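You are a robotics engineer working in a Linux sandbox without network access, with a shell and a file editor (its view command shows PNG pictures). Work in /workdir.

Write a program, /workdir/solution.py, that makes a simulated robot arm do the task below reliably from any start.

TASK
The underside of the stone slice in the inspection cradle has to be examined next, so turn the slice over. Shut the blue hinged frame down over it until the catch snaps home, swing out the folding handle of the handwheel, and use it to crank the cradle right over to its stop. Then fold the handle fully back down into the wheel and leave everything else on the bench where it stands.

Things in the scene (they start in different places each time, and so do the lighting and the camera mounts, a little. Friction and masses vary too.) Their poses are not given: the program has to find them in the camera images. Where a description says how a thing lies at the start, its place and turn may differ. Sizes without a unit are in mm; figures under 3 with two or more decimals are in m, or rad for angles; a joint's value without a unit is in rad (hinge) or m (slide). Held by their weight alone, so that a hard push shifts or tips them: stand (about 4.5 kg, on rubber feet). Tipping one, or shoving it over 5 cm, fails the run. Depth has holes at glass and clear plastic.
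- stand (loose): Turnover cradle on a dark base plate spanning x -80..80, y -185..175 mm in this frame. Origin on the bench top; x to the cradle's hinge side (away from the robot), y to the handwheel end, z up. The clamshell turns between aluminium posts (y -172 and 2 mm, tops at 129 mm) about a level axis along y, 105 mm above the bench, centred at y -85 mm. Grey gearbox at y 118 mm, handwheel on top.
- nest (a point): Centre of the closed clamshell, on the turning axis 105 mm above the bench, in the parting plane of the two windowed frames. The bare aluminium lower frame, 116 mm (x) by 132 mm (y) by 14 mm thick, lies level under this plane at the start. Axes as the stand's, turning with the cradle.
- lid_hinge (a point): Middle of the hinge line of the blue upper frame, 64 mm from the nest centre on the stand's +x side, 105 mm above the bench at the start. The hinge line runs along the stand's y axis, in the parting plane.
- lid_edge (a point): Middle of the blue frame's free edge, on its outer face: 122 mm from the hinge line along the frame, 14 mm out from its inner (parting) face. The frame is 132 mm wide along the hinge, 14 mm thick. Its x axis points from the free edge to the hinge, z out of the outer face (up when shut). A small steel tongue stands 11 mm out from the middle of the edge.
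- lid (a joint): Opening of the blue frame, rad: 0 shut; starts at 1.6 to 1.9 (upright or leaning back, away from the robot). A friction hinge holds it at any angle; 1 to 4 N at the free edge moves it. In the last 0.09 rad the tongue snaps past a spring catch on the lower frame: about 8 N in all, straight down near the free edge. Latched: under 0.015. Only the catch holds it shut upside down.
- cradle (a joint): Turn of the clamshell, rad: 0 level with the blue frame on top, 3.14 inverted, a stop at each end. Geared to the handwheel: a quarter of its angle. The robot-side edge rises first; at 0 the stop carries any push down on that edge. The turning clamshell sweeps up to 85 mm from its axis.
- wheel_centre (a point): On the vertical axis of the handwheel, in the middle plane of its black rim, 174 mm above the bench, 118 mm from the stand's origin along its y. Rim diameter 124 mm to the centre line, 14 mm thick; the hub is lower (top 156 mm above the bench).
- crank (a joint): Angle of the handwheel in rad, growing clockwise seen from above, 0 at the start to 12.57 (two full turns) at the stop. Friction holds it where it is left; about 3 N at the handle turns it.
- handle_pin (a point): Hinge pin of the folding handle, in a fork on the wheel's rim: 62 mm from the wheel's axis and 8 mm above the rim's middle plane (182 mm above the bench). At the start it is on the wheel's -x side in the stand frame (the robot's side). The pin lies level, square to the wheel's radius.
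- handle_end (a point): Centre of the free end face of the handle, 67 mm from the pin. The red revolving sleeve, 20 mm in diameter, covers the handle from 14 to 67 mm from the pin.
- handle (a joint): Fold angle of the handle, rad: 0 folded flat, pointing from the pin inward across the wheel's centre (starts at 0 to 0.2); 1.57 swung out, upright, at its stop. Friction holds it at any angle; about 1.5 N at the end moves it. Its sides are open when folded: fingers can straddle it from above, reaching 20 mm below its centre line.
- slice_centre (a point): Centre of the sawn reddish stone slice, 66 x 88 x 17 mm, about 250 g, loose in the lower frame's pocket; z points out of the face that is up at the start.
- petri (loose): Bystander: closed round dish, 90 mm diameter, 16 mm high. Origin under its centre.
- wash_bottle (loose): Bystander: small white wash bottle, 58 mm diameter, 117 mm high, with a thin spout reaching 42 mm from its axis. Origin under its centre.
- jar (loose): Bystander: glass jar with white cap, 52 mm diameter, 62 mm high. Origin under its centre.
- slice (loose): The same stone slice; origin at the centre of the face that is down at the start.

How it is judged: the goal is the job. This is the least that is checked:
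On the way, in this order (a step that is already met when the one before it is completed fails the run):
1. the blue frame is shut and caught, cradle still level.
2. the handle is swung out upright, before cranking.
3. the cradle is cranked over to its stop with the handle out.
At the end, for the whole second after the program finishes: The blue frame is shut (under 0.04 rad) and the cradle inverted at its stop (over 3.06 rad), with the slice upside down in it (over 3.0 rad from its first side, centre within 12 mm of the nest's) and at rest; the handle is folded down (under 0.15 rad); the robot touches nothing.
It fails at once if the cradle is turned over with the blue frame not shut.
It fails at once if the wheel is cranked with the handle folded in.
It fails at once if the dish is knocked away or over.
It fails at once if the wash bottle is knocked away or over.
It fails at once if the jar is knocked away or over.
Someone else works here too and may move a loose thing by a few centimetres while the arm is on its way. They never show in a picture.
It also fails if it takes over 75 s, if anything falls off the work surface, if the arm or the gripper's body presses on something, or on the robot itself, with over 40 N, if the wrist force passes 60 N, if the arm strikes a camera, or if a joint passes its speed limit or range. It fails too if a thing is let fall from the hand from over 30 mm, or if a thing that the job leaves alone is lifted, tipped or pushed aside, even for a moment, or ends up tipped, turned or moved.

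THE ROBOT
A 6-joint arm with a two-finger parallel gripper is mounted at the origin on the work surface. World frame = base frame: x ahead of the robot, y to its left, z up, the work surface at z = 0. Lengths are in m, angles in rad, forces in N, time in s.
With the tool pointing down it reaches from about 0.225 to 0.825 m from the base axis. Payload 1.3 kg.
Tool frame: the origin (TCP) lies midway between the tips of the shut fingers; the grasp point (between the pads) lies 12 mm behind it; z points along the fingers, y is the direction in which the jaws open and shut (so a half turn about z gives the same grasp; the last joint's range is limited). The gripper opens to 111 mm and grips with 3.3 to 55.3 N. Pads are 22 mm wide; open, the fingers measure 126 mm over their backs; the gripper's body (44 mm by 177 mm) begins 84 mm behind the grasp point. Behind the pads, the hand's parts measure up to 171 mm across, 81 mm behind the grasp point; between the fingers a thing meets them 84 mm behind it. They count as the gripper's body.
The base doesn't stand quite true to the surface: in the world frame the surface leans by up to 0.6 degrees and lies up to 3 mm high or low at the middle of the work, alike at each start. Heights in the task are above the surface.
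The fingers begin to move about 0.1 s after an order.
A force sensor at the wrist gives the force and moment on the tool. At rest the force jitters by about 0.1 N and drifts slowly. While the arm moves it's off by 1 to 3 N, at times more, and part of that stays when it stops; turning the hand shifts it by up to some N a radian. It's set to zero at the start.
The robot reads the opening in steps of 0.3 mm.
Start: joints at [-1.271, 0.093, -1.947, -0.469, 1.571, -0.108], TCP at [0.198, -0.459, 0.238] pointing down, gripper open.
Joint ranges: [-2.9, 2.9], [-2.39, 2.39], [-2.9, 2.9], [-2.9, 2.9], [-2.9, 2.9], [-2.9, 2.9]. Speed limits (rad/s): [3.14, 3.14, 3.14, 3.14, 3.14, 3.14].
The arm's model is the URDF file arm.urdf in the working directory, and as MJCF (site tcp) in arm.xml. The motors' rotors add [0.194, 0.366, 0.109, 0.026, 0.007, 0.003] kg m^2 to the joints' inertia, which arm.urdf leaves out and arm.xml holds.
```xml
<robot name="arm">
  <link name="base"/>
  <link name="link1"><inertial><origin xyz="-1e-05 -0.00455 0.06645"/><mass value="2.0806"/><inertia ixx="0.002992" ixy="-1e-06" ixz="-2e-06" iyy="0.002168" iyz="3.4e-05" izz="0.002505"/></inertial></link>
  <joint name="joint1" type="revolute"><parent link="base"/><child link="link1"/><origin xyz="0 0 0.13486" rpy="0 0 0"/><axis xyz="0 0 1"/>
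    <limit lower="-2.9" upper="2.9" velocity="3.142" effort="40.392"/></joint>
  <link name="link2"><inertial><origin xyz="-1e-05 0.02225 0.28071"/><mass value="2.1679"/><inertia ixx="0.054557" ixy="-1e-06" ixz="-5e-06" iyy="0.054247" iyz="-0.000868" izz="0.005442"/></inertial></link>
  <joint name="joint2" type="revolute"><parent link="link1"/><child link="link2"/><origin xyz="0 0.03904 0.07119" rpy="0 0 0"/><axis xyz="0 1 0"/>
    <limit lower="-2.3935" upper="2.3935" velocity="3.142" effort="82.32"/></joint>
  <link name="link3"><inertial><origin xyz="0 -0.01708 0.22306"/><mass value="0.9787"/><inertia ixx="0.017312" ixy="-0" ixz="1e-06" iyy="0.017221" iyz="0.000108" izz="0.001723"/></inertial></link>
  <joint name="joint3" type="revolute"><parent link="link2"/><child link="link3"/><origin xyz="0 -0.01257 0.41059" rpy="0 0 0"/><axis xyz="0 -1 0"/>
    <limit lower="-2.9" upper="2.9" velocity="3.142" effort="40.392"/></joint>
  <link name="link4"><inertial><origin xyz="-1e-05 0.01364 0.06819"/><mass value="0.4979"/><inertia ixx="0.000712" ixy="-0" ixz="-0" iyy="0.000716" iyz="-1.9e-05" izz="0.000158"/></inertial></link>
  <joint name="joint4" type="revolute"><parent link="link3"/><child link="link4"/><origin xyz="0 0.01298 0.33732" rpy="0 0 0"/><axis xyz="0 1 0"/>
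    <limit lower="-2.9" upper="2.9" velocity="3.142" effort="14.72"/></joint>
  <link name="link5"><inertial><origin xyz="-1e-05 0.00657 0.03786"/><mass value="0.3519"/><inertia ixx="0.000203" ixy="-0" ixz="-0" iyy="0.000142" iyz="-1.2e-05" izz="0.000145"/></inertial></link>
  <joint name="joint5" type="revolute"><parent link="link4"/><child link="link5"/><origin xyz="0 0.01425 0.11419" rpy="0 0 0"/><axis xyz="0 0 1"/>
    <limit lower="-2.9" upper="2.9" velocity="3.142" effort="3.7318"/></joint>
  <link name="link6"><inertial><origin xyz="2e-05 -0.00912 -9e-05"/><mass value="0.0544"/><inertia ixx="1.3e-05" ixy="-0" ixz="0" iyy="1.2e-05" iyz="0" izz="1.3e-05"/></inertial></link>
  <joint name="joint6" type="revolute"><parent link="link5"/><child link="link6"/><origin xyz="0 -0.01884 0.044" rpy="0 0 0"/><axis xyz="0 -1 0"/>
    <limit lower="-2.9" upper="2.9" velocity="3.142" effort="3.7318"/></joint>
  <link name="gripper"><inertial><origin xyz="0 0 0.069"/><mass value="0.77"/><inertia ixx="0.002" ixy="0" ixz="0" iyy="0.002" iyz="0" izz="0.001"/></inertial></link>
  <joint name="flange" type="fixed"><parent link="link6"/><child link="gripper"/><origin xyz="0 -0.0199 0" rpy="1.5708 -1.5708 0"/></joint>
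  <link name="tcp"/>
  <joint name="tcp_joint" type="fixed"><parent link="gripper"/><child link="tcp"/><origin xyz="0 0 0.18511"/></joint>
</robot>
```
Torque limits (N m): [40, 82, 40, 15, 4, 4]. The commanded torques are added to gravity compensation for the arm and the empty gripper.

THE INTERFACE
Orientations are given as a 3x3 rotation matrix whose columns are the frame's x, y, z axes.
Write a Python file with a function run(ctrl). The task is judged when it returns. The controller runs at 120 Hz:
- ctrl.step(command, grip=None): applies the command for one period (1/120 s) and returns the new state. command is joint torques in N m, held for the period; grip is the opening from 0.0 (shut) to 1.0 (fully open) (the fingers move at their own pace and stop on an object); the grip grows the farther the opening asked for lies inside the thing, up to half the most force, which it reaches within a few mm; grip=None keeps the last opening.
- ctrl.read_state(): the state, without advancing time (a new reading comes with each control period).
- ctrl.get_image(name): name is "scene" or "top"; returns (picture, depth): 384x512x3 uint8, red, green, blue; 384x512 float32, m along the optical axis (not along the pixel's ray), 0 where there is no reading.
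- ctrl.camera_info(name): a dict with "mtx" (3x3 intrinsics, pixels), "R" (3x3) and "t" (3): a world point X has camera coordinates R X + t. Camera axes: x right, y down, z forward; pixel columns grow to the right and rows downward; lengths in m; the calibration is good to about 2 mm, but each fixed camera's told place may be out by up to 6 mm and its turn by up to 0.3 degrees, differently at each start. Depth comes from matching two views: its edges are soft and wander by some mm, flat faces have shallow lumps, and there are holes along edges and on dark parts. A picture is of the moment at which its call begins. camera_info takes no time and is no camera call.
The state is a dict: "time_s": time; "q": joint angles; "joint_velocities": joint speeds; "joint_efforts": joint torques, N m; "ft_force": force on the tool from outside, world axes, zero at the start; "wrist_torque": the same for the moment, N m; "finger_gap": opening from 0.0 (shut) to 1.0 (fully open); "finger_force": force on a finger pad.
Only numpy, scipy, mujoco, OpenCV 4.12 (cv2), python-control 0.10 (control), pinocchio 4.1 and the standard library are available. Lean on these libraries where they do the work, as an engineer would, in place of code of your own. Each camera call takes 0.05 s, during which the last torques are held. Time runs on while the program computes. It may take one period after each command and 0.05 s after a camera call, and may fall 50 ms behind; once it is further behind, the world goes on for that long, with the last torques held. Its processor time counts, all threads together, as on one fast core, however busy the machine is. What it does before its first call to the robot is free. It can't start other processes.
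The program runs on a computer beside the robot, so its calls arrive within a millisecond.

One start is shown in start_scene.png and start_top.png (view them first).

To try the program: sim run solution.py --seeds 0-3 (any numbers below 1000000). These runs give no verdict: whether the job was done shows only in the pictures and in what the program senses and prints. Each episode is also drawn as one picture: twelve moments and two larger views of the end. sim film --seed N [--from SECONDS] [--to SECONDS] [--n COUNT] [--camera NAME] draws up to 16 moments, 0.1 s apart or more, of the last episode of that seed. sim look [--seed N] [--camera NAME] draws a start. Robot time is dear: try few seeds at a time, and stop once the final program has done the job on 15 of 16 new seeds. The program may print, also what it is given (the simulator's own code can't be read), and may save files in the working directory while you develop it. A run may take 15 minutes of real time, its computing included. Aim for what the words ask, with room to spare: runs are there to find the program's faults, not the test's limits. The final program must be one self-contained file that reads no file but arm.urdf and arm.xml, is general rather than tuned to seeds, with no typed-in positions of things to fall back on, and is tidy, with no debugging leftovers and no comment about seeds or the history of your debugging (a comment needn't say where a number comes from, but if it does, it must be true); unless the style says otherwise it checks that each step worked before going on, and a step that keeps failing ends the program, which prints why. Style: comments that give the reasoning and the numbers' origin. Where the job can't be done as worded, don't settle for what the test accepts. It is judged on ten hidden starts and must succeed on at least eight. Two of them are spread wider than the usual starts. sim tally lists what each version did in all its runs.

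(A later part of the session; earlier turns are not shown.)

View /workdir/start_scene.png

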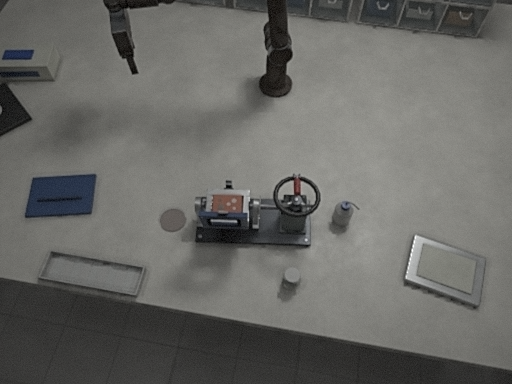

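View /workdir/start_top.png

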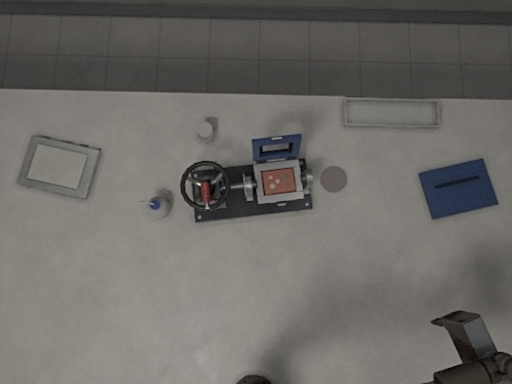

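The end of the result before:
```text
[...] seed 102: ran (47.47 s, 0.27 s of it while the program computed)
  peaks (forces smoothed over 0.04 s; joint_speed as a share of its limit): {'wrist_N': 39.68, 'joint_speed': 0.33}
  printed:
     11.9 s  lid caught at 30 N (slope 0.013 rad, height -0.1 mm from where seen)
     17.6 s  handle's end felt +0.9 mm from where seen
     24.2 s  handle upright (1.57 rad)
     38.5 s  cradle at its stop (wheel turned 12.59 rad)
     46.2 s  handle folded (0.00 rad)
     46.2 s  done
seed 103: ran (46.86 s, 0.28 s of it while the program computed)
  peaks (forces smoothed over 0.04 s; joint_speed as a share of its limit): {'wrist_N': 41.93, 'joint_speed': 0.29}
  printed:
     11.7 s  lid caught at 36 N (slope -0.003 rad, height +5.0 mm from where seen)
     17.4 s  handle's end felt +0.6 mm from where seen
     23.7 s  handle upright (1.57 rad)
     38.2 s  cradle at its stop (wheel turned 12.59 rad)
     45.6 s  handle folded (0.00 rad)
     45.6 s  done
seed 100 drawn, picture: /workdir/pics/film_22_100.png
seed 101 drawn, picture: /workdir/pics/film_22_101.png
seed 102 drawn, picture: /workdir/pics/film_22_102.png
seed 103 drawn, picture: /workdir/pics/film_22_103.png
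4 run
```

```bash
cd /workdir; cat > dev/catch.py <<'E'
import numpy as np,importlib.util
sp=importlib.util.spec_from_file_location('sol','/workdir/solution.py'); S=importlib.util.module_from_spec(sp); sp.loader.exec_module(S)
v,fx,dx=map(float,open('/workdir/dev/mode').read().split())
np.set_printoptions(precision=1,suppress=True)
def press(j):
    if dx: j.move(j.target()-[dx,0,0])
    p=j.target(); met=None; L=[]; u=0
    while True:
        f,h=j.force(),j.tcp()[2]; L.append((j.arm.state['time_s'],j.tcp()*1e3,j.arm.state['ft_force']@j.stand.rot-j.arm.zero@j.stand.rot))
        if met is None and f[2]>6: met=h
        if f[2]>(15 if met and h<met-.005 else 42): break
        u=min(v,u+1.0*S.DT); p[2]-=u*S.DT
        p[:2]+=0.006*S.DT*S.beyond(f[:2]-[fx*max(f[2],0),0],1.0)*(1+v/.06); j.servo(p)
    j.arm.hold(.2)
    k=[i for i,l in enumerate(L) if l[2][2]>5][0]
    for l in L[max(k-3,0)::max(1,(len(L)-k)//22)]: print('%.3f'%l[0],l[1],l[2])
    raise S.StepFailed('end')
S.Job.press_catch=press
def run(c):
    try: S.Job(c).shut_lid()
    except S.StepFailed: pass
E
for m in "0.14 0 0" "0.03 0.35 0"; do echo $m > dev/mode; sim run dev/catch.py --seeds 103; done
```

```text
seed 103: ran (10.57 s, 0.21 s of it while the program computed)
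  peaks (forces smoothed over 0.04 s; joint_speed as a share of its limit): {'wrist_N': 44.93, 'joint_speed': 0.49}
  printed:
    8.833 [-37.4 -83.6 136.2] [-0.9  0.3  1.5]
    8.842 [-37.5 -83.6 135. ] [-1.  -0.1  2. ]
    8.850 [-37.7 -83.7 133.7] [-1.1 -0.4  1.9]
    8.858 [-37.6 -83.7 132.5] [-11.1   0.9  22.7]
    8.867 [-37.4 -83.7 131.9] [-19.3   2.   37. ]
    8.875 [-37.4 -83.8 131.9] [-15.2   1.4  25.8]
    8.883 [-37.1 -83.8 132.1] [-1.4  0.   6.2]
    8.892 [-36.8 -83.8 132.2] [2.6 0.1 9.2]
    8.900 [-36.7 -83.8 132.2] [-0.4  0.4 12.5]
    8.908 [-36.6 -83.8 132.1] [-4.2  0.4 15.9]
    8.917 [-36.5 -83.8 131.9] [-8.8  0.4 21.7]
    8.925 [-36.4 -83.8 131.8] [-10.5   0.7  26.7]
    8.933 [-36.3 -83.8 131.7] [-12.9   0.8  29.3]
    8.942 [-36.2 -83.8 131.7] [-11.7   0.7  29.3]
    8.950 [-36.3 -83.8 131.7] [-8.3  0.5 26.6]
    8.958 [-36.4 -83.8 131.8] [-6.8  0.7 23.1]
    8.967 [-36.4 -83.8 131.9] [-7.   1.8 23. ]
    8.975 [-36.5 -83.8 131.9] [-3.8  1.7 25.8]
    8.983 [-36.7 -83.8 131.9] [ 2.   0.9 24.3]
    8.992 [-36.8 -83.8 131.9] [ 3.5  0.1 19.8]
    9.000 [-36.8 -83.8 132. ] [ 1.3 -0.1 18.8]
    9.008 [-36.7 -83.8 132. ] [-2.2 -0.1 21.7]
    9.017 [-36.6 -83.8 132. ] [-5.7  0.4 25. ]
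    9.025 [-36.3 -83.8 131.8] [-15.6   1.5  36.8]
    9.033 [-36.2 -83.9 131.4] [-13.5   1.5  33.6]
    9.042 [-36.2 -83.9 130.6] [-5.6  1.8 28.2]
    9.050 [-36.6 -83.9 129.4] [ 5.7  1.2 17.8]
    9.058 [-37.3 -83.9 127.7] [ 8.4  0.9 15.5]
    9.067 [-39.  -84.  125.1] [ 5.   1.5 12.3]
seed 103 drawn, picture: /workdir/pics/film_23_103.png
1 run
seed 103: ran (11.71 s, 0.11 s of it while the program computed)
  peaks (forces smoothed over 0.04 s; joint_speed as a share of its limit): {'wrist_N': 49.38, 'joint_speed': 0.47}
  printed:
    8.958 [-38.  -83.8 133.8] [-0.9 -0.1  1.4]
    9.008 [-37.9 -83.8 133.1] [-2.3  0.   6. ]
    9.058 [-38.  -83.8 133.1] [-2.3  0.3  7.3]
    9.108 [-38.  -83.8 133.1] [-1.9  0.6  8.3]
    9.158 [-38.1 -83.8 133.1] [-1.6  0.3  9.3]
    9.208 [-38.1 -83.8 133.1] [-0.7  0.4 11.2]
    9.258 [-38.1 -83.8 133. ] [ 0.2  0.5 11.6]
    9.308 [-38.2 -83.8 132.9] [ 1.   0.3 11.7]
    9.358 [-38.1 -83.8 132.8] [-1.   0.7 14.9]
    9.408 [-38.3 -83.7 132.8] [ 3.9  0.2 14.2]
    9.458 [-38.1 -83.8 132.8] [-2.1  0.7 18.7]
    9.508 [-38.4 -83.8 132.8] [ 6.1 -0.  16.8]
    9.558 [-38.3 -83.8 132.7] [ 1.9  0.5 20.8]
    9.608 [-38.4 -83.8 132.7] [ 4.8  0.5 21.3]
    9.658 [-38.4 -83.8 132.7] [ 5.4  0.8 21.6]
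    9.708 [-38.4 -83.8 132.8] [ 5.5  0.8 21.8]
    9.758 [-38.4 -83.8 132.8] [ 6.1  0.2 21.9]
    9.808 [-38.2 -83.8 132.6] [-0.5  0.4 30.9]
    9.858 [-38.5 -83.8 132.6] [ 5.3  0.6 29. ]
    9.908 [-38.5 -83.9 132.6] [ 7.5  1.4 29.8]
    9.958 [-38.5 -83.9 132.6] [ 6.1  1.2 32.7]
    10.008 [-38.5 -83.8 132.6] [ 6.9  1.3 33.2]
    10.058 [-38.6 -83.8 132.6] [ 8.3  1.1 33.3]
    10.108 [-38.6 -83.8 132.6] [ 8.4  1.4 35.1]
    10.158 [-38.6 -83.8 132.5] [11.9  0.7 31.3]
    10.208 [-43.3 -84.1 125.5] [ 7.7  1.  12. ]
seed 103 drawn, picture: /workdir/pics/film_24_103.png
1 run
```

```bash
cd /workdir; python - <<'E'
s=open('solution.py').read()
def rep(a,b):
    global s
    assert s.count(a)==1,a
    s=s.replace(a,b)
rep('''        self.move(np.r_[self.on_lid(0.0)[:2], self.target()[2]])
        force = self.press_catch()
''','''        # For the most leverage, the tips' near corner goes to 3 mm from the lid's edge. The
        # catch stands some 10 mm beyond that edge, so a camera error still leaves it free.
        self.move(np.array([NEST[0] - FRAME_HALF[0] + 0.003 + PAD_HALF, NEST[1], self.target()[2]]))
        force, dropped = self.press_catch()
''')
rep("down it goes to 9 mm from the edge, for leverage on the catch.","down it goes to 9 mm from the edge, well clear of the window.")
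rep('''        # Resting on the catch the lid would slope by 0.09 rad; open, it would leave the top low.
        if slope > 0.04 or height < FRAME_THICK / 2:''','''        # Resting on the catch the lid would slope by 0.09 rad; open, it would leave the top low.
        # The slope reads to about 0.03 rad, so the bar is stricter if no drop was felt.
        if slope > (0.055 if dropped else 0.04) or height < FRAME_THICK / 2:''')
rep('''"""Press straight down until the lid has dropped home. Returns the force that took."""''','''"""Press straight down on the lid. Returns the force used, and whether it dropped home."""''')
rep('''            # up to 32 N. 40 N covers that and keeps the snap's jolt under the wrist's 60 N.
            # Once the lid has dropped, 15 N seats it.
            if force[2] > (15.0 if dropped else 40.0):
''','''            # 24 to 36 N. The snap's jolt adds some 8 N, so 48 N is the most that stays under
            # the wrist's 60 N. Once the lid has dropped, 15 N seats it.
            if np.linalg.norm(force) > (15.0 if dropped else 48.0):
''')
rep("point[2] -= 0.030 * DT","point[2] -= DT * (0.030 if force[2] < 22.0 else 0.012)    # gently near the limit")
rep("        return most\n","        return most, dropped\n")
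open('solution.py','w').write(s)
E
sim run solution.py --seeds 103; sim run solution.py --seeds 200-203 --film
```

```text
seed 103: ran (46.53 s, 0.06 s of it while the program computed)
  peaks (forces smoothed over 0.04 s; joint_speed as a share of its limit): {'wrist_N': 39.23, 'joint_speed': 0.29}
  printed:
     11.6 s  lid caught at 26 N (slope -0.009 rad, height +4.9 mm from where seen)
     17.2 s  handle's end felt +0.6 mm from where seen
     23.4 s  handle upright (1.57 rad)
     38.0 s  cradle at its stop (wheel turned 12.60 rad)
     45.2 s  handle folded (0.00 rad)
     45.2 s  done
seed 103 drawn, picture: /workdir/pics/film_25_103.png
1 run
seed 200: ran (48.24 s, 0.29 s of it while the program computed)
  peaks (forces smoothed over 0.04 s; joint_speed as a share of its limit): {'wrist_N': 37.55, 'joint_speed': 0.34}
  printed:
     12.7 s  lid caught at 35 N (slope -0.001 rad, height -0.6 mm from where seen)
     18.6 s  handle's end felt -0.3 mm from where seen
     25.1 s  handle upright (1.57 rad)
     39.4 s  cradle at its stop (wheel turned 12.59 rad)
     46.9 s  handle folded (0.00 rad)
     46.9 s  done
seed 201: ran (47.63 s, 0.28 s of it while the program computed)
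  peaks (forces smoothed over 0.04 s; joint_speed as a share of its limit): {'wrist_N': 36.48, 'joint_speed': 0.34}
  printed:
     12.4 s  lid caught at 35 N (slope 0.008 rad, height -0.6 mm from where seen)
     18.3 s  handle's end felt -0.6 mm from where seen
     24.7 s  handle upright (1.57 rad)
     39.0 s  cradle at its stop (wheel turned 12.57 rad)
     46.3 s  handle folded (0.00 rad)
     46.3 s  done
seed 202: ran (48.16 s, 0.17 s of it while the program computed)
  peaks (forces smoothed over 0.04 s; joint_speed as a share of its limit): {'wrist_N': 39.76, 'joint_speed': 0.29}
  printed:
     12.6 s  lid caught at 28 N (slope 0.008 rad, height +3.0 mm from where seen)
     18.4 s  handle's end felt -1.8 mm from where seen
     24.6 s  handle upright (1.57 rad)
     39.3 s  cradle at its stop (wheel turned 12.59 rad)
     46.9 s  handle folded (0.00 rad)
     46.9 s  done
seed 203: ran (48.85 s, 0.34 s of it while the program computed)
  peaks (forces smoothed over 0.04 s; joint_speed as a share of its limit): {'wrist_N': 38.54, 'joint_speed': 0.39}
  printed:
     13.0 s  lid caught at 37 N (slope -0.001 rad, height +0.3 mm from where seen)
     18.9 s  handle's end felt -1.2 mm from where seen
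     25.6 s  handle upright (1.56 rad)
     40.0 s  cradle at its stop (wheel turned 12.58 rad)
     47.5 s  handle folded (0.00 rad)
     47.5 s  done
seed 200 drawn, picture: /workdir/pics/film_29_200.png
seed 201 drawn, picture: /workdir/pics/film_29_201.png
seed 202 drawn, picture: /workdir/pics/film_29_202.png
seed 203 drawn, picture: /workdir/pics/film_29_203.png
4 run
```

```bash
cd /workdir; sim run solution.py --seeds 204-209 --film
```

```text
seed 204: ran (48.93 s, 0.17 s of it while the program computed)
  peaks (forces smoothed over 0.04 s; joint_speed as a share of its limit): {'wrist_N': 40.31, 'joint_speed': 0.29}
  printed:
     13.2 s  lid caught at 29 N (slope 0.005 rad, height -0.4 mm from where seen)
     19.1 s  handle's end felt -2.6 mm from where seen
     25.5 s  handle upright (1.57 rad)
     40.0 s  cradle at its stop (wheel turned 12.57 rad)
     47.6 s  handle folded (0.01 rad)
     47.6 s  done
seed 205: ran (48.61 s, 0.33 s of it while the program computed)
  peaks (forces smoothed over 0.04 s; joint_speed as a share of its limit): {'wrist_N': 40.74, 'joint_speed': 0.31}
  printed:
     13.0 s  lid caught at 27 N (slope -0.003 rad, height -5.4 mm from where seen)
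     18.8 s  handle's end felt +0.7 mm from where seen
     25.3 s  handle upright (1.57 rad)
     39.8 s  cradle at its stop (wheel turned 12.58 rad)
     47.3 s  handle folded (0.00 rad)
     47.3 s  done
seed 206: ran (43.71 s, 0.28 s of it while the program computed)
  peaks (forces smoothed over 0.04 s; joint_speed as a share of its limit): {'wrist_N': 41.23, 'joint_speed': 0.32}
  printed:
     13.8 s  lid caught at 33 N (slope 0.010 rad, height +2.3 mm from where seen)
     19.5 s  handle's end felt +1.1 mm from where seen
     26.0 s  handle upright (1.57 rad)
     40.7 s  turn_wheel: the red handle is not in view
    Stopped: the red handle is not in view
seed 207: ran (47.83 s, 0.34 s of it while the program computed)
  peaks (forces smoothed over 0.04 s; joint_speed as a share of its limit): {'wrist_N': 38.55, 'joint_speed': 0.33}
  printed:
     12.6 s  lid caught at 27 N (slope -0.012 rad, height -2.2 mm from where seen)
     18.1 s  handle's end felt +4.0 mm from where seen
     24.6 s  handle upright (1.57 rad)
     39.0 s  cradle at its stop (wheel turned 12.57 rad)
     46.5 s  handle folded (0.00 rad)
     46.5 s  done
seed 208: ran (50.02 s, 0.17 s of it while the program computed)
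  peaks (forces smoothed over 0.04 s; joint_speed as a share of its limit): {'wrist_N': 42.31, 'joint_speed': 0.37}
  printed:
     14.2 s  lid caught at 36 N (slope -0.007 rad, height +1.2 mm from where seen)
     20.0 s  handle's end felt -0.6 mm from where seen
     26.5 s  handle upright (1.57 rad)
     40.9 s  cradle at its stop (wheel turned 12.57 rad)
     48.7 s  handle folded (0.02 rad)
     48.7 s  done
seed 209: ran (48.87 s, 0.21 s of it while the program computed)
  peaks (forces smoothed over 0.04 s; joint_speed as a share of its limit): {'wrist_N': 40.95, 'joint_speed': 0.31}
  printed:
     13.0 s  lid caught at 29 N (slope 0.007 rad, height -1.0 mm from where seen)
     18.9 s  handle's end felt +0.4 mm from where seen
     25.5 s  handle upright (1.57 rad)
     40.0 s  cradle at its stop (wheel turned 12.59 rad)
     47.6 s  handle folded (0.01 rad)
     47.6 s  done
seed 204 drawn, picture: /workdir/pics/film_35_204.png
seed 205 drawn, picture: /workdir/pics/film_35_205.png
seed 206 drawn, picture: /workdir/pics/film_35_206.png
seed 207 drawn, picture: /workdir/pics/film_35_207.png
seed 208 drawn, picture: /workdir/pics/film_35_208.png
seed 209 drawn, picture: /workdir/pics/film_35_209.png
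6 run
```

View /workdir/pics/film_35_206.png

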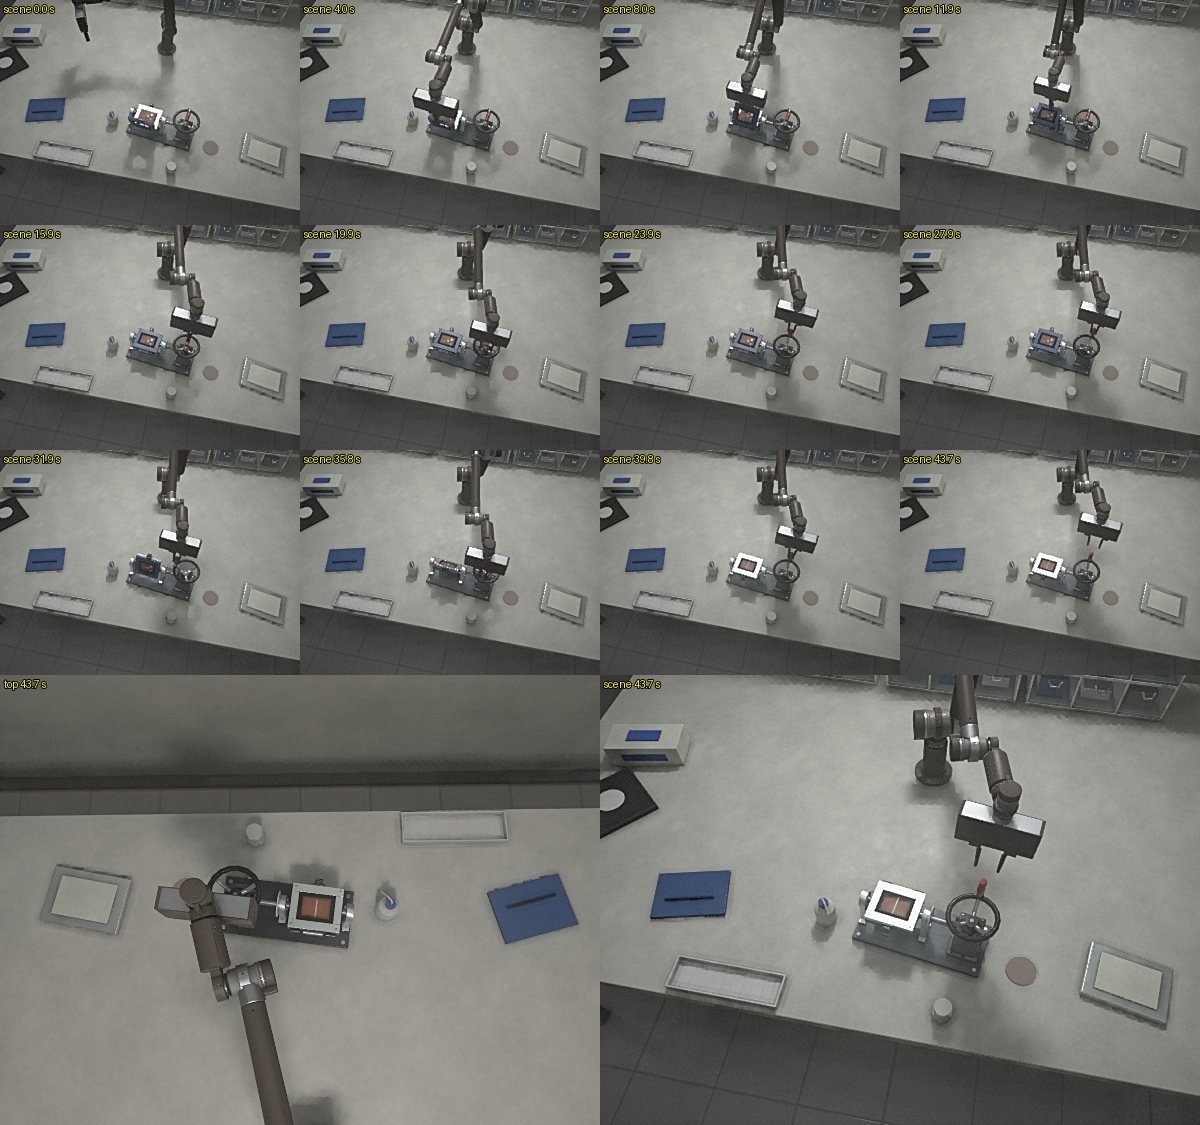

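```bash
cd /workdir; cat > dev/raw.py <<'E'
import numpy as np,importlib.util,pickle
sp=importlib.util.spec_from_file_location('sol','/workdir/solution.py'); S=importlib.util.module_from_spec(sp); sp.loader.exec_module(S)
class W:
    def __init__(s,c): s.c=c; s.b=[]
    def __getattr__(s,n): return getattr(s.c,n)
    def get_image(s,n): r=s.c.get_image(n); s.b.append((n,r)); return r
def run(c):
    w=W(c); out=[]; lk=S.Eyes.look
    def look(e,sh):
        w.b=[]; v=lk(e,sh); out.append(dict(t=e.arm.state['time_s'],shots=w.b,info={n:c.camera_info(n) for n in e.CAMERAS},mounts={n:(m.rot,m.pos) for n,m in e.mounts.items()},bench=(e.bench.rot,e.bench.pos))); return v
    S.Eyes.look=look; S.run(w); pickle.dump(out,open('/workdir/data/raw206.pkl','wb'))
E
sim run dev/raw.py --seeds 206 | tail -6; cat > dev/rv.py <<'E'
import pickle,numpy as np,matplotlib.pyplot as plt,sys
sys.path.insert(0,'.'); from solution import *
O=pickle.load(open('data/raw206.pkl','rb')); O=[O[0]]+O[-3:]
fig,ax=plt.subplots(4,4,figsize=(18,16))
for a,o in zip(ax.T,O):
    sh=[r for n,r in o['shots'] if n=='scene']; im=np.mean([s[0] for s in sh],0); m=Frame(*o['mounts']['scene'])
    c=o['info']['scene']['mtx']@m.into(np.array([-.04,.118,.2])); c=c[:2]/c[2]
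    n=im/np.median(im[150:280,200:380].reshape(-1,3),0)
    a[0].imshow(np.clip(n,0,1)); a[0].set_title(o['t']); a[1].imshow(n[...,0]/n[...,1],vmin=1,vmax=1.8); a[2].imshow(n[...,0]-n[...,1],vmin=0,vmax=.2)
    d=np.where((sh[0][1]>0)&(sh[1][1]>0),sh[0][1],np.nan); a[3].imshow(d,vmin=1.15,vmax=1.5,cmap='turbo')
    for x in a:x.set_xlim(c[0]-25,c[0]+25);x.set_ylim(c[1]+25,c[1]-25)
plt.tight_layout();plt.savefig('pics/p.png',dpi=80)
E
python dev/rv.py
```

View /workdir/pics/p.png

```text
     18.8 s  handle's end felt +0.1 mm from where seen
     25.4 s  handle upright (1.57 rad)
     40.0 s  turn_wheel: the red handle is not in view
    Stopped: the red handle is not in view
seed 206 drawn, picture: /workdir/pics/film_36_206.png
1 run
```

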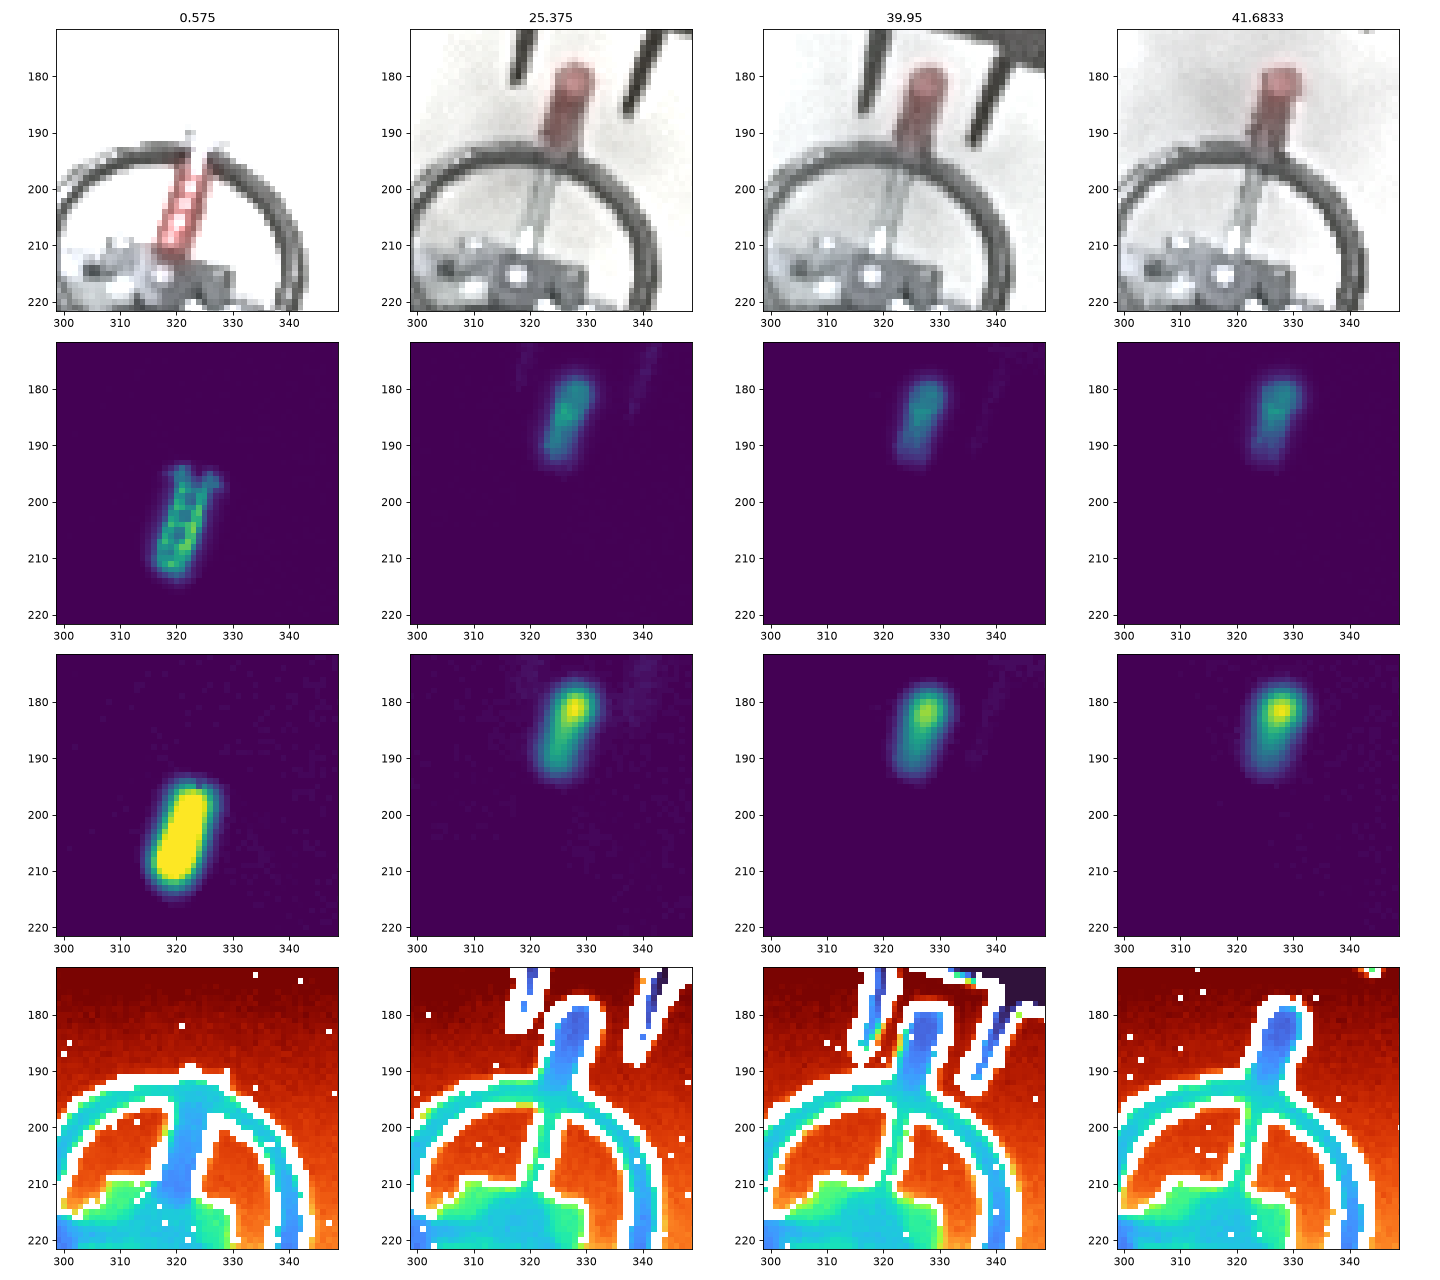

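```bash
cd /workdir; python - <<'E'
s=open('solution.py').read()
def rep(a,b):
    global s
    assert s.count(a)==1,a
    s=s.replace(a,b)
rep('''        self.red = (red > 1.35 * green) & (red > 1.35 * blue) & (red - green > 0.1)
''','''        # Colours are relative to the bench's. Glare adds white, which spoils a ratio but not a
        # difference: red leads by 0.08 on a shaded sleeve and by 0.02 on the brown fingers.
        # The mild ratio only keeps out clipped highlights.
        other = np.maximum(green, blue)
        self.red = (red - other > 0.05) & (red > 1.12 * other)
''')
rep("# 24 to 36 N. The snap's","# some 30 N or more. The snap's")
rep('''            # some 30 N or more. The snap's jolt adds some 8 N, so 48 N is the most that stays under
            # the wrist's 60 N. Once''','''            # from 24 N to nearly 40 N. The snap's jolt can add some 10 N, so 48 N is the most that
            # stays under the wrist's 60 N. Once''')
open('solution.py','w').write(s)
E
cat > dev/tr.py <<'E'
import pickle,numpy as np,sys
sys.path[:0]=['.','dev']; from solution import *; from tper import C
def n(v): r=v.points-WHEEL; return int((v.red&(np.hypot(r[:,0],r[:,1])<.085)&(r[:,2]>.004)).sum())
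for o in pickle.load(open('data/raw206.pkl','rb')):
    class K:
        it=iter(o['shots'])
        def camera_info(s,n): return o['info'][n]
        def get_image(s,n): return next(s.it)[1]
        def rest(s):pass
    e=Eyes.__new__(Eyes); e.ctrl=e.arm=K(); e.mounts={k:Frame(*m) for k,m in o['mounts'].items()}; e.bench=Frame(*o['bench'])
    v=e.look(o['t']>10); print(round(o['t'],1),n(v),v.handle_angles() if n(v)>=15 else '',np.round(v.shell_top(),3),v.slice_in_nest(), np.sum(abs((v.points-NEST)[(abs(v.points[:,0])<.02)&(abs(v.points[:,1]+.085)<.03),2]-.0085)<.008))
for k in range(6):
    c=C(k); v=Eyes(c,c).look(False); print(n(v),v.handle_angles())
E
python dev/tr.py; grep -n -A3 "gives 8 N" solution.py
```

```text
0.6 214 [0.0475 0.0048] [-0.    -0.018  0.   ] True 512
4.0 210 [ 0.033  -0.0726] [0. 0. 0.] True 290
5.7 205 [ 0.0387 -0.0973] [-0.001  0.014  0.   ] True 256
13.1 213 [ 0.0356 -0.0226] [0.014 0.008 0.469] True 226
15.4 38 [ 0.0971 -0.0104] [ 0.014 -0.008  0.629] True 508
17.3 0  [ 0.014 -0.008  0.597] True 511
25.4 73 [ 1.6153 -0.0517] [ 0.014 -0.004  0.597] True 515
40.0 65 [ 1.5743 -0.0543] [ 0.014 -0.021  0.   ] True 513
41.7 64 [ 1.5777 -0.0458] [ 0.014 -0.004  0.   ] True 520
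210 [0.185  0.0552]
227 [0.0638 0.1074]
225 [0.1028 0.0387]
227 [0.1628 0.0409]
195 [ 0.0136 -0.0004]
237 [0.1757 0.0283]
631:            # The task gives 8 N for the catch, but pressed from rest it was measured to hold
632-            # from 24 N to nearly 40 N. The snap's jolt can add some 10 N, so 48 N is the most that
633-            # stays under the wrist's 60 N. Once the lid has dropped, 15 N seats it.
634-            if np.linalg.norm(force) > (15.0 if dropped else 48.0):
```

```bash
cd /workdir; sim run solution.py --seeds 206 | tail -5; sim run solution.py --seeds 300-305 --film
```

```text
     40.0 s  cradle at its stop (wheel turned 12.58 rad)
     47.5 s  handle folded (0.00 rad)
     47.5 s  done
seed 206 drawn, picture: /workdir/pics/film_37_206.png
1 run
seed 300: ran (49.62 s, 0.23 s of it while the program computed)
  peaks (forces smoothed over 0.04 s; joint_speed as a share of its limit): {'wrist_N': 40.81, 'joint_speed': 0.48}
  printed:
     14.1 s  lid caught at 38 N (slope -0.001 rad, height -0.9 mm from where seen)
     19.9 s  handle's end felt -1.4 mm from where seen
     26.2 s  handle upright (1.57 rad)
     40.9 s  cradle at its stop (wheel turned 12.61 rad)
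     48.3 s  handle folded (0.00 rad)
     48.3 s  done
seed 301: ran (49.18 s, 0.31 s of it while the program computed)
  peaks (forces smoothed over 0.04 s; joint_speed as a share of its limit): {'wrist_N': 42.65, 'joint_speed': 0.44}
  printed:
     13.5 s  lid caught at 36 N (slope 0.006 rad, height +2.8 mm from where seen)
     19.4 s  handle's end felt -3.2 mm from where seen
     25.5 s  handle upright (1.57 rad)
     40.5 s  cradle at its stop (wheel turned 12.57 rad)
     47.9 s  handle folded (0.00 rad)
     47.9 s  done
seed 302: ran (48.99 s, 0.23 s of it while the program computed)
  peaks (forces smoothed over 0.04 s; joint_speed as a share of its limit): {'wrist_N': 40.53, 'joint_speed': 0.36}
  printed:
     13.0 s  lid caught at 28 N (slope -0.004 rad, height +3.6 mm from where seen)
     19.0 s  handle's end felt -3.8 mm from where seen
     25.7 s  handle upright (1.57 rad)
     40.1 s  cradle at its stop (wheel turned 12.59 rad)
     47.7 s  handle folded (0.01 rad)
     47.7 s  done
seed 303: ran (48.63 s, 0.17 s of it while the program computed)
  peaks (forces smoothed over 0.04 s; joint_speed as a share of its limit): {'wrist_N': 40.17, 'joint_speed': 0.28}
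  printed:
     13.0 s  lid caught at 36 N (slope 0.013 rad, height +1.2 mm from where seen)
     19.0 s  handle's end felt -2.7 mm from where seen
     25.3 s  handle upright (1.57 rad)
     39.9 s  cradle at its stop (wheel turned 12.57 rad)
     47.3 s  handle folded (0.01 rad)
     47.3 s  done
seed 304: ran (48.33 s, 0.1 s of it while the program computed)
  peaks (forces smoothed over 0.04 s; joint_speed as a share of its limit): {'wrist_N': 41.46, 'joint_speed': 0.31}
  printed:
     13.1 s  lid caught at 38 N (slope -0.003 rad, height +0.6 mm from where seen)
     18.8 s  handle's end felt -0.8 mm from where seen
     25.1 s  handle upright (1.57 rad)
     39.6 s  cradle at its stop (wheel turned 12.59 rad)
     47.0 s  handle folded (0.00 rad)
     47.0 s  done
seed 305: ran (48.36 s, 0.11 s of it while the program computed)
  peaks (forces smoothed over 0.04 s; joint_speed as a share of its limit): {'wrist_N': 40.11, 'joint_speed': 0.37}
  printed:
     13.1 s  lid caught at 37 N (slope 0.005 rad, height -0.8 mm from where seen)
     18.8 s  handle's end felt -0.2 mm from where seen
     25.1 s  handle upright (1.57 rad)
     39.6 s  cradle at its stop (wheel turned 12.58 rad)
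     47.1 s  handle folded (0.00 rad)
     47.1 s  done
seed 300 drawn, picture: /workdir/pics/film_43_300.png
seed 301 drawn, picture: /workdir/pics/film_43_301.png
seed 302 drawn, picture: /workdir/pics/film_43_302.png
seed 303 drawn, picture: /workdir/pics/film_43_303.png
seed 304 drawn, picture: /workdir/pics/film_43_304.png
seed 305 drawn, picture: /workdir/pics/film_43_305.png
6 run
```

```bash
cd /workdir; sim run solution.py --seeds 306-310 --film; sim run solution.py --seeds 311-315 --film
```

```text
seed 306: ran (48.31 s, 0.28 s of it while the program computed)
  peaks (forces smoothed over 0.04 s; joint_speed as a share of its limit): {'wrist_N': 39.87, 'joint_speed': 0.3}
  printed:
     12.8 s  lid caught at 29 N (slope 0.007 rad, height +7.9 mm from where seen)
     18.5 s  handle's end felt -1.6 mm from where seen
     24.7 s  handle upright (1.57 rad)
     39.5 s  cradle at its stop (wheel turned 12.58 rad)
     47.0 s  handle folded (0.00 rad)
     47.0 s  done
seed 307: ran (49.03 s, 0.28 s of it while the program computed)
  peaks (forces smoothed over 0.04 s; joint_speed as a share of its limit): {'wrist_N': 41.39, 'joint_speed': 0.4}
  printed:
     13.6 s  lid caught at 37 N (slope -0.007 rad, height +3.4 mm from where seen)
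     19.2 s  handle's end felt +0.1 mm from where seen
     25.5 s  handle upright (1.57 rad)
     40.3 s  cradle at its stop (wheel turned 12.58 rad)
     47.7 s  handle folded (0.00 rad)
     47.7 s  done
seed 308: ran (48.83 s, 0.17 s of it while the program computed)
  peaks (forces smoothed over 0.04 s; joint_speed as a share of its limit): {'wrist_N': 42.29, 'joint_speed': 0.57}
  printed:
     13.4 s  lid caught at 38 N (slope -0.005 rad, height +5.9 mm from where seen)
     19.1 s  handle's end felt -1.3 mm from where seen
     25.4 s  handle upright (1.57 rad)
     40.2 s  cradle at its stop (wheel turned 12.59 rad)
     47.5 s  handle folded (0.00 rad)
     47.5 s  done
seed 309: ran (49.98 s, 0.22 s of it while the program computed)
  peaks (forces smoothed over 0.04 s; joint_speed as a share of its limit): {'wrist_N': 45.16, 'joint_speed': 0.35}
  printed:
     14.1 s  lid caught at 37 N (slope 0.018 rad, height +1.9 mm from where seen)
     20.3 s  handle's end felt -8.7 mm from where seen
     26.6 s  handle upright (1.57 rad)
     41.2 s  cradle at its stop (wheel turned 12.58 rad)
     48.7 s  handle folded (0.00 rad)
     48.7 s  done
seed 310: ran (48.0 s, 0.26 s of it while the program computed)
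  peaks (forces smoothed over 0.04 s; joint_speed as a share of its limit): {'wrist_N': 37.3, 'joint_speed': 0.38}
  printed:
     12.6 s  lid caught at 28 N (slope 0.013 rad, height -3.3 mm from where seen)
     18.6 s  handle's end felt -2.3 mm from where seen
     25.0 s  handle upright (1.57 rad)
     39.4 s  cradle at its stop (wheel turned 12.57 rad)
     46.7 s  handle folded (0.00 rad)
     46.7 s  done
seed 306 drawn, picture: /workdir/pics/film_48_306.png
seed 307 drawn, picture: /workdir/pics/film_48_307.png
seed 308 drawn, picture: /workdir/pics/film_48_308.png
seed 309 drawn, picture: /workdir/pics/film_48_309.png
seed 310 drawn, picture: /workdir/pics/film_48_310.png
5 run
seed 311: ran (49.32 s, 0.42 s of it while the program computed)
  peaks (forces smoothed over 0.04 s; joint_speed as a share of its limit): {'wrist_N': 47.05, 'joint_speed': 0.44}
  printed:
     13.7 s  lid caught at 40 N (slope -0.027 rad, height -0.6 mm from where seen)
     19.8 s  handle's end felt -7.7 mm from where seen
     26.0 s  handle upright (1.57 rad)
     40.8 s  cradle at its stop (wheel turned 12.60 rad)
     48.0 s  handle folded (0.00 rad)
     48.0 s  done
seed 312: ran (54.08 s, 0.21 s of it while the program computed)
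  peaks (forces smoothed over 0.04 s; joint_speed as a share of its limit): {'wrist_N': 41.1, 'joint_speed': 0.43}
  printed:
     13.3 s  lid caught at 37 N (slope 0.006 rad, height -3.7 mm from where seen)
     18.8 s  handle's end felt +6.2 mm from where seen
     24.3 s  raise_handle: the handle slipped from the fingers
     30.7 s  handle upright (1.57 rad)
     45.1 s  cradle at its stop (wheel turned 12.58 rad)
     52.8 s  handle folded (0.00 rad)
     52.8 s  done
seed 313: ran (49.55 s, 0.21 s of it while the program computed)
  peaks (forces smoothed over 0.04 s; joint_speed as a share of its limit): {'wrist_N': 40.76, 'joint_speed': 0.56}
  printed:
     13.8 s  lid caught at 38 N (slope 0.005 rad, height -0.4 mm from where seen)
     19.8 s  handle's end felt -1.1 mm from where seen
     26.4 s  handle upright (1.57 rad)
     40.7 s  cradle at its stop (wheel turned 12.59 rad)
     48.2 s  handle folded (0.00 rad)
     48.2 s  done
seed 314: ran (47.62 s, 0.37 s of it while the program computed)
  peaks (forces smoothed over 0.04 s; joint_speed as a share of its limit): {'wrist_N': 37.23, 'joint_speed': 0.33}
  printed:
     12.5 s  lid caught at 34 N (slope 0.005 rad, height +4.2 mm from where seen)
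     18.2 s  handle's end felt +1.1 mm from where seen
     24.4 s  handle upright (1.57 rad)
     38.9 s  cradle at its stop (wheel turned 12.58 rad)
     46.3 s  handle folded (0.00 rad)
     46.3 s  done
seed 315: ran (48.14 s, 0.17 s of it while the program computed)
  peaks (forces smoothed over 0.04 s; joint_speed as a share of its limit): {'wrist_N': 40.29, 'joint_speed': 0.3}
  printed:
     12.9 s  lid caught at 26 N (slope 0.010 rad, height +1.9 mm from where seen)
     18.6 s  handle's end felt +0.6 mm from where seen
     24.9 s  handle upright (1.56 rad)
     39.4 s  cradle at its stop (wheel turned 12.59 rad)
     46.8 s  handle folded (0.01 rad)
     46.8 s  done
seed 311 drawn, picture: /workdir/pics/film_53_311.png
seed 312 drawn, picture: /workdir/pics/film_53_312.png
seed 313 drawn, picture: /workdir/pics/film_53_313.png
seed 314 drawn, picture: /workdir/pics/film_53_314.png
seed 315 drawn, picture: /workdir/pics/film_53_315.png
5 run
```

```bash
cd /workdir; python - <<'E'
import cv2,glob,numpy as np
T=[]
for s in range(300,316):
    a=cv2.imread(glob.glob(f'pics/film_*_{s}.png')[0])
    f=cv2.resize(a[:225,:300],(600,450),interpolation=cv2.INTER_CUBIC)[150:370,180:440]; l=a[675:,600:][150:370,180:440]
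    t=np.hstack([f,l]).copy(); cv2.putText(t,str(s),(4,18),0,.6,(0,255,255),2); T.append(t)
cv2.imwrite('pics/p.png',np.vstack([np.hstack(T[i:i+4]) for i in range(0,16,4)]))
E
sim tally solution.py | tail -30; sim film --seed 312 --from 22.5 --to 25 --n 4
```

View /workdir/pics/p.png

```text
version 1, dev/cap.py: 6 runs, on seeds 0-5; peak wrist force 3 N, highest fall 0 mm, largest shift of a thing to be left alone 0 mm
version 2, dev/ident.py: 1 runs, on seeds 0; peak wrist force 3 N, highest fall 0 mm, largest shift of a thing to be left alone 0 mm
version 3, dev/log.py: 9 runs, on seeds 0-4; peak wrist force 47 N, highest fall 0 mm, largest shift of a thing to be left alone 0 mm
version 4, dev/fault.py: 2 runs, on seeds 5-6; peak wrist force 42 N, highest fall 0 mm, largest shift of a thing to be left alone 0 mm
version 5, solution.py: 4 runs, on seeds 100-103; peak wrist force 42 N, highest fall 0 mm, largest shift of a thing to be left alone 0 mm
version 6, dev/catch.py: 2 runs, on seeds 103; peak wrist force 49 N, highest fall 0 mm, largest shift of a thing to be left alone 0 mm
version 7, solution.py: 11 runs, on seeds 103,200-209; peak wrist force 42 N, highest fall 0 mm, largest shift of a thing to be left alone 0 mm
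version 8, dev/raw.py: 1 runs, on seeds 206; peak wrist force 40 N, highest fall 0 mm, largest shift of a thing to be left alone 0 mm
version 9, solution.py as it stands: 17 runs, on seeds 206,300-315; peak wrist force 47 N, highest fall 0 mm, largest shift of a thing to be left alone 0 mm
picture: /workdir/pics/part_2_312.png
```

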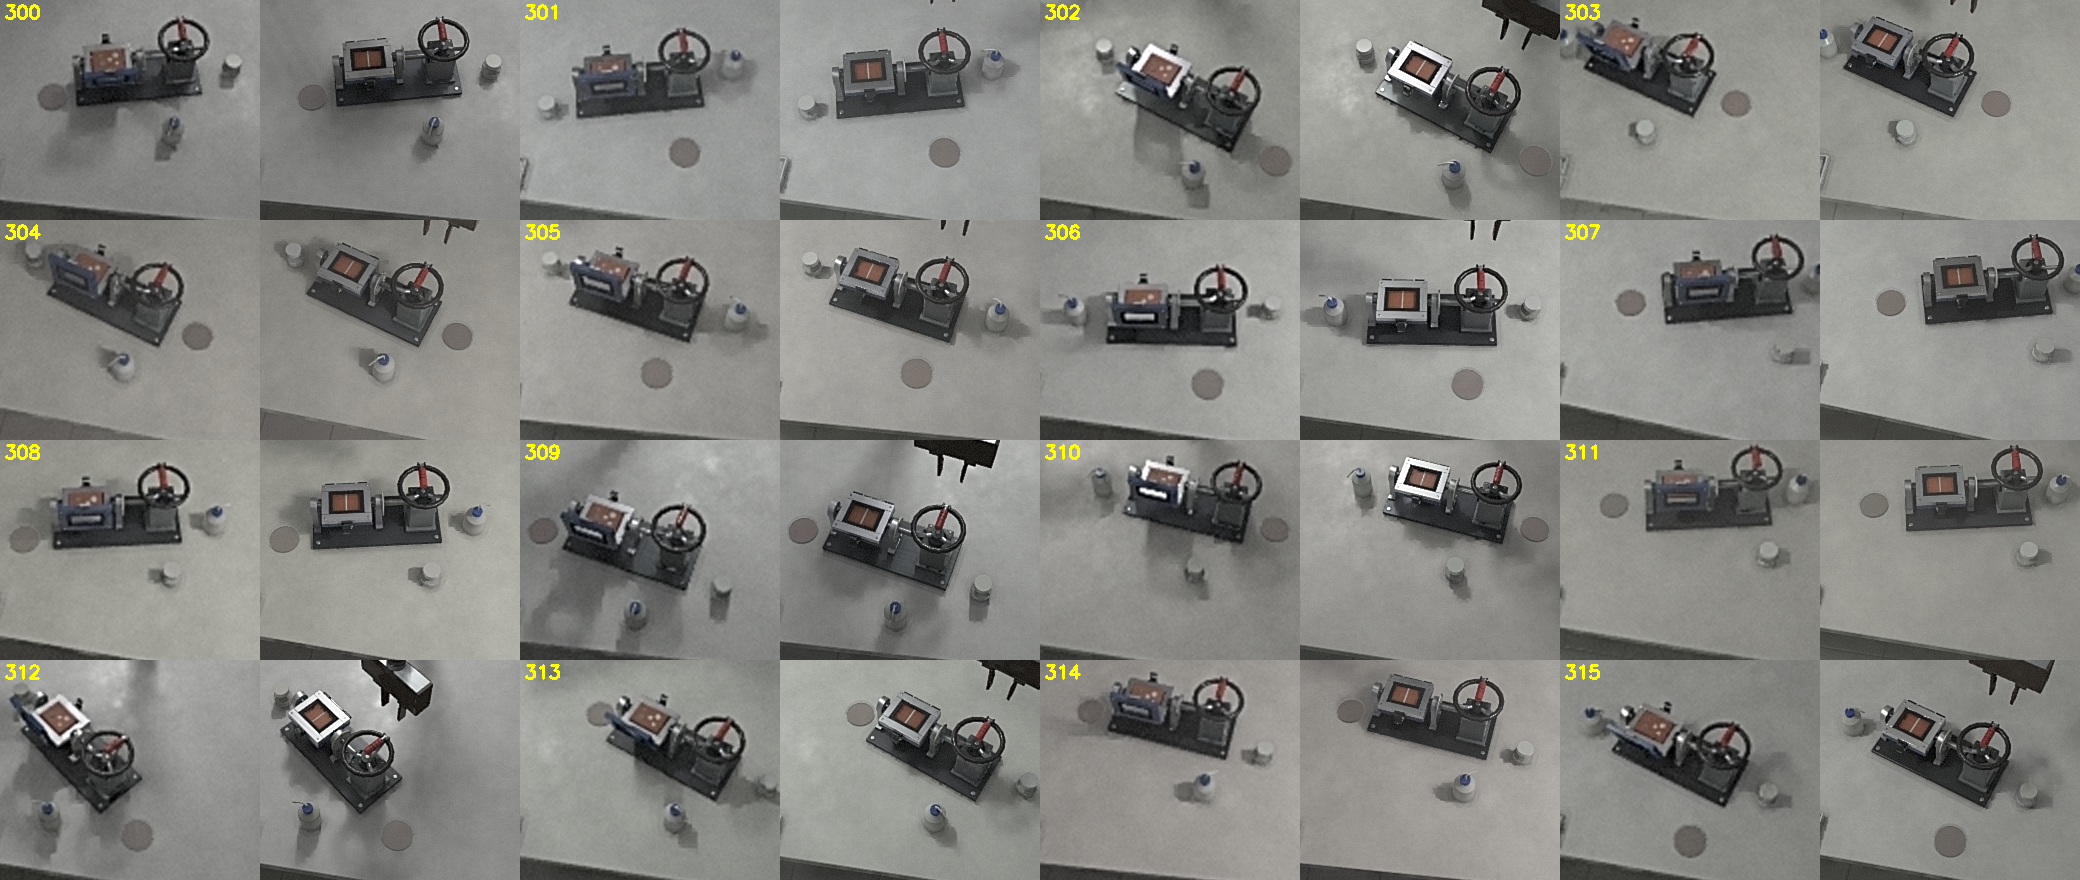

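```bash
cd /workdir; python - <<'E'
s=open('solution.py').read()
for a,b in [('''from_xml_path(
            os.path.join(os.path.dirname(os.path.abspath(__file__)), "arm.xml"))''','from_xml_path("arm.xml")'),("import os\n\n",""),("from 24 N to nearly 40 N","from 24 N to 40 N")]:
    assert s.count(a)==1,a; s=s.replace(a,b)
open('solution.py','w').write(s)
E
head -18 solution.py; grep -n "os\." solution.py; sim run solution.py --seeds 316; sim tally solution.py | tail -1
```

```text
"""Turn the stone slice over: shut the lid, swing out the handle, crank, fold the handle.

The stand is found by fitting its shape to the depth pictures, and is looked at again
before every contact because someone may have moved it. The cameras' told places are out
by several mm, so heights are corrected by touch and every contact move yields to the
wrist force. The tool points straight down throughout, jaws along the stand's y axis:
turning the hand would shift the force sensor's zero.

Units are m, rad, N, s. Unless said otherwise, points are in the stand's frame.
"""
import cv2
import mujoco
import numpy as np
from scipy.optimize import least_squares
from scipy.spatial.transform import Rotation

DT = 1 / 120
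EX, EY, EZ = np.eye(3)
seed 316: ran (48.04 s, 0.23 s of it while the program computed)
  peaks (forces smoothed over 0.04 s; joint_speed as a share of its limit): {'wrist_N': 40.94, 'joint_speed': 0.29}
  printed:
     13.0 s  lid caught at 28 N (slope 0.010 rad, height +0.2 mm from where seen)
     18.5 s  handle's end felt +2.5 mm from where seen
     24.8 s  handle upright (1.57 rad)
     39.4 s  cradle at its stop (wheel turned 12.58 rad)
     46.7 s  handle folded (0.01 rad)
     46.7 s  done
seed 316 drawn, picture: /workdir/pics/film_54_316.png
1 run
version 10, solution.py as it stands: 1 runs, on seeds 316; peak wrist force 41 N, highest fall 0 mm, largest shift of a thing to be left alone 0 mm
```

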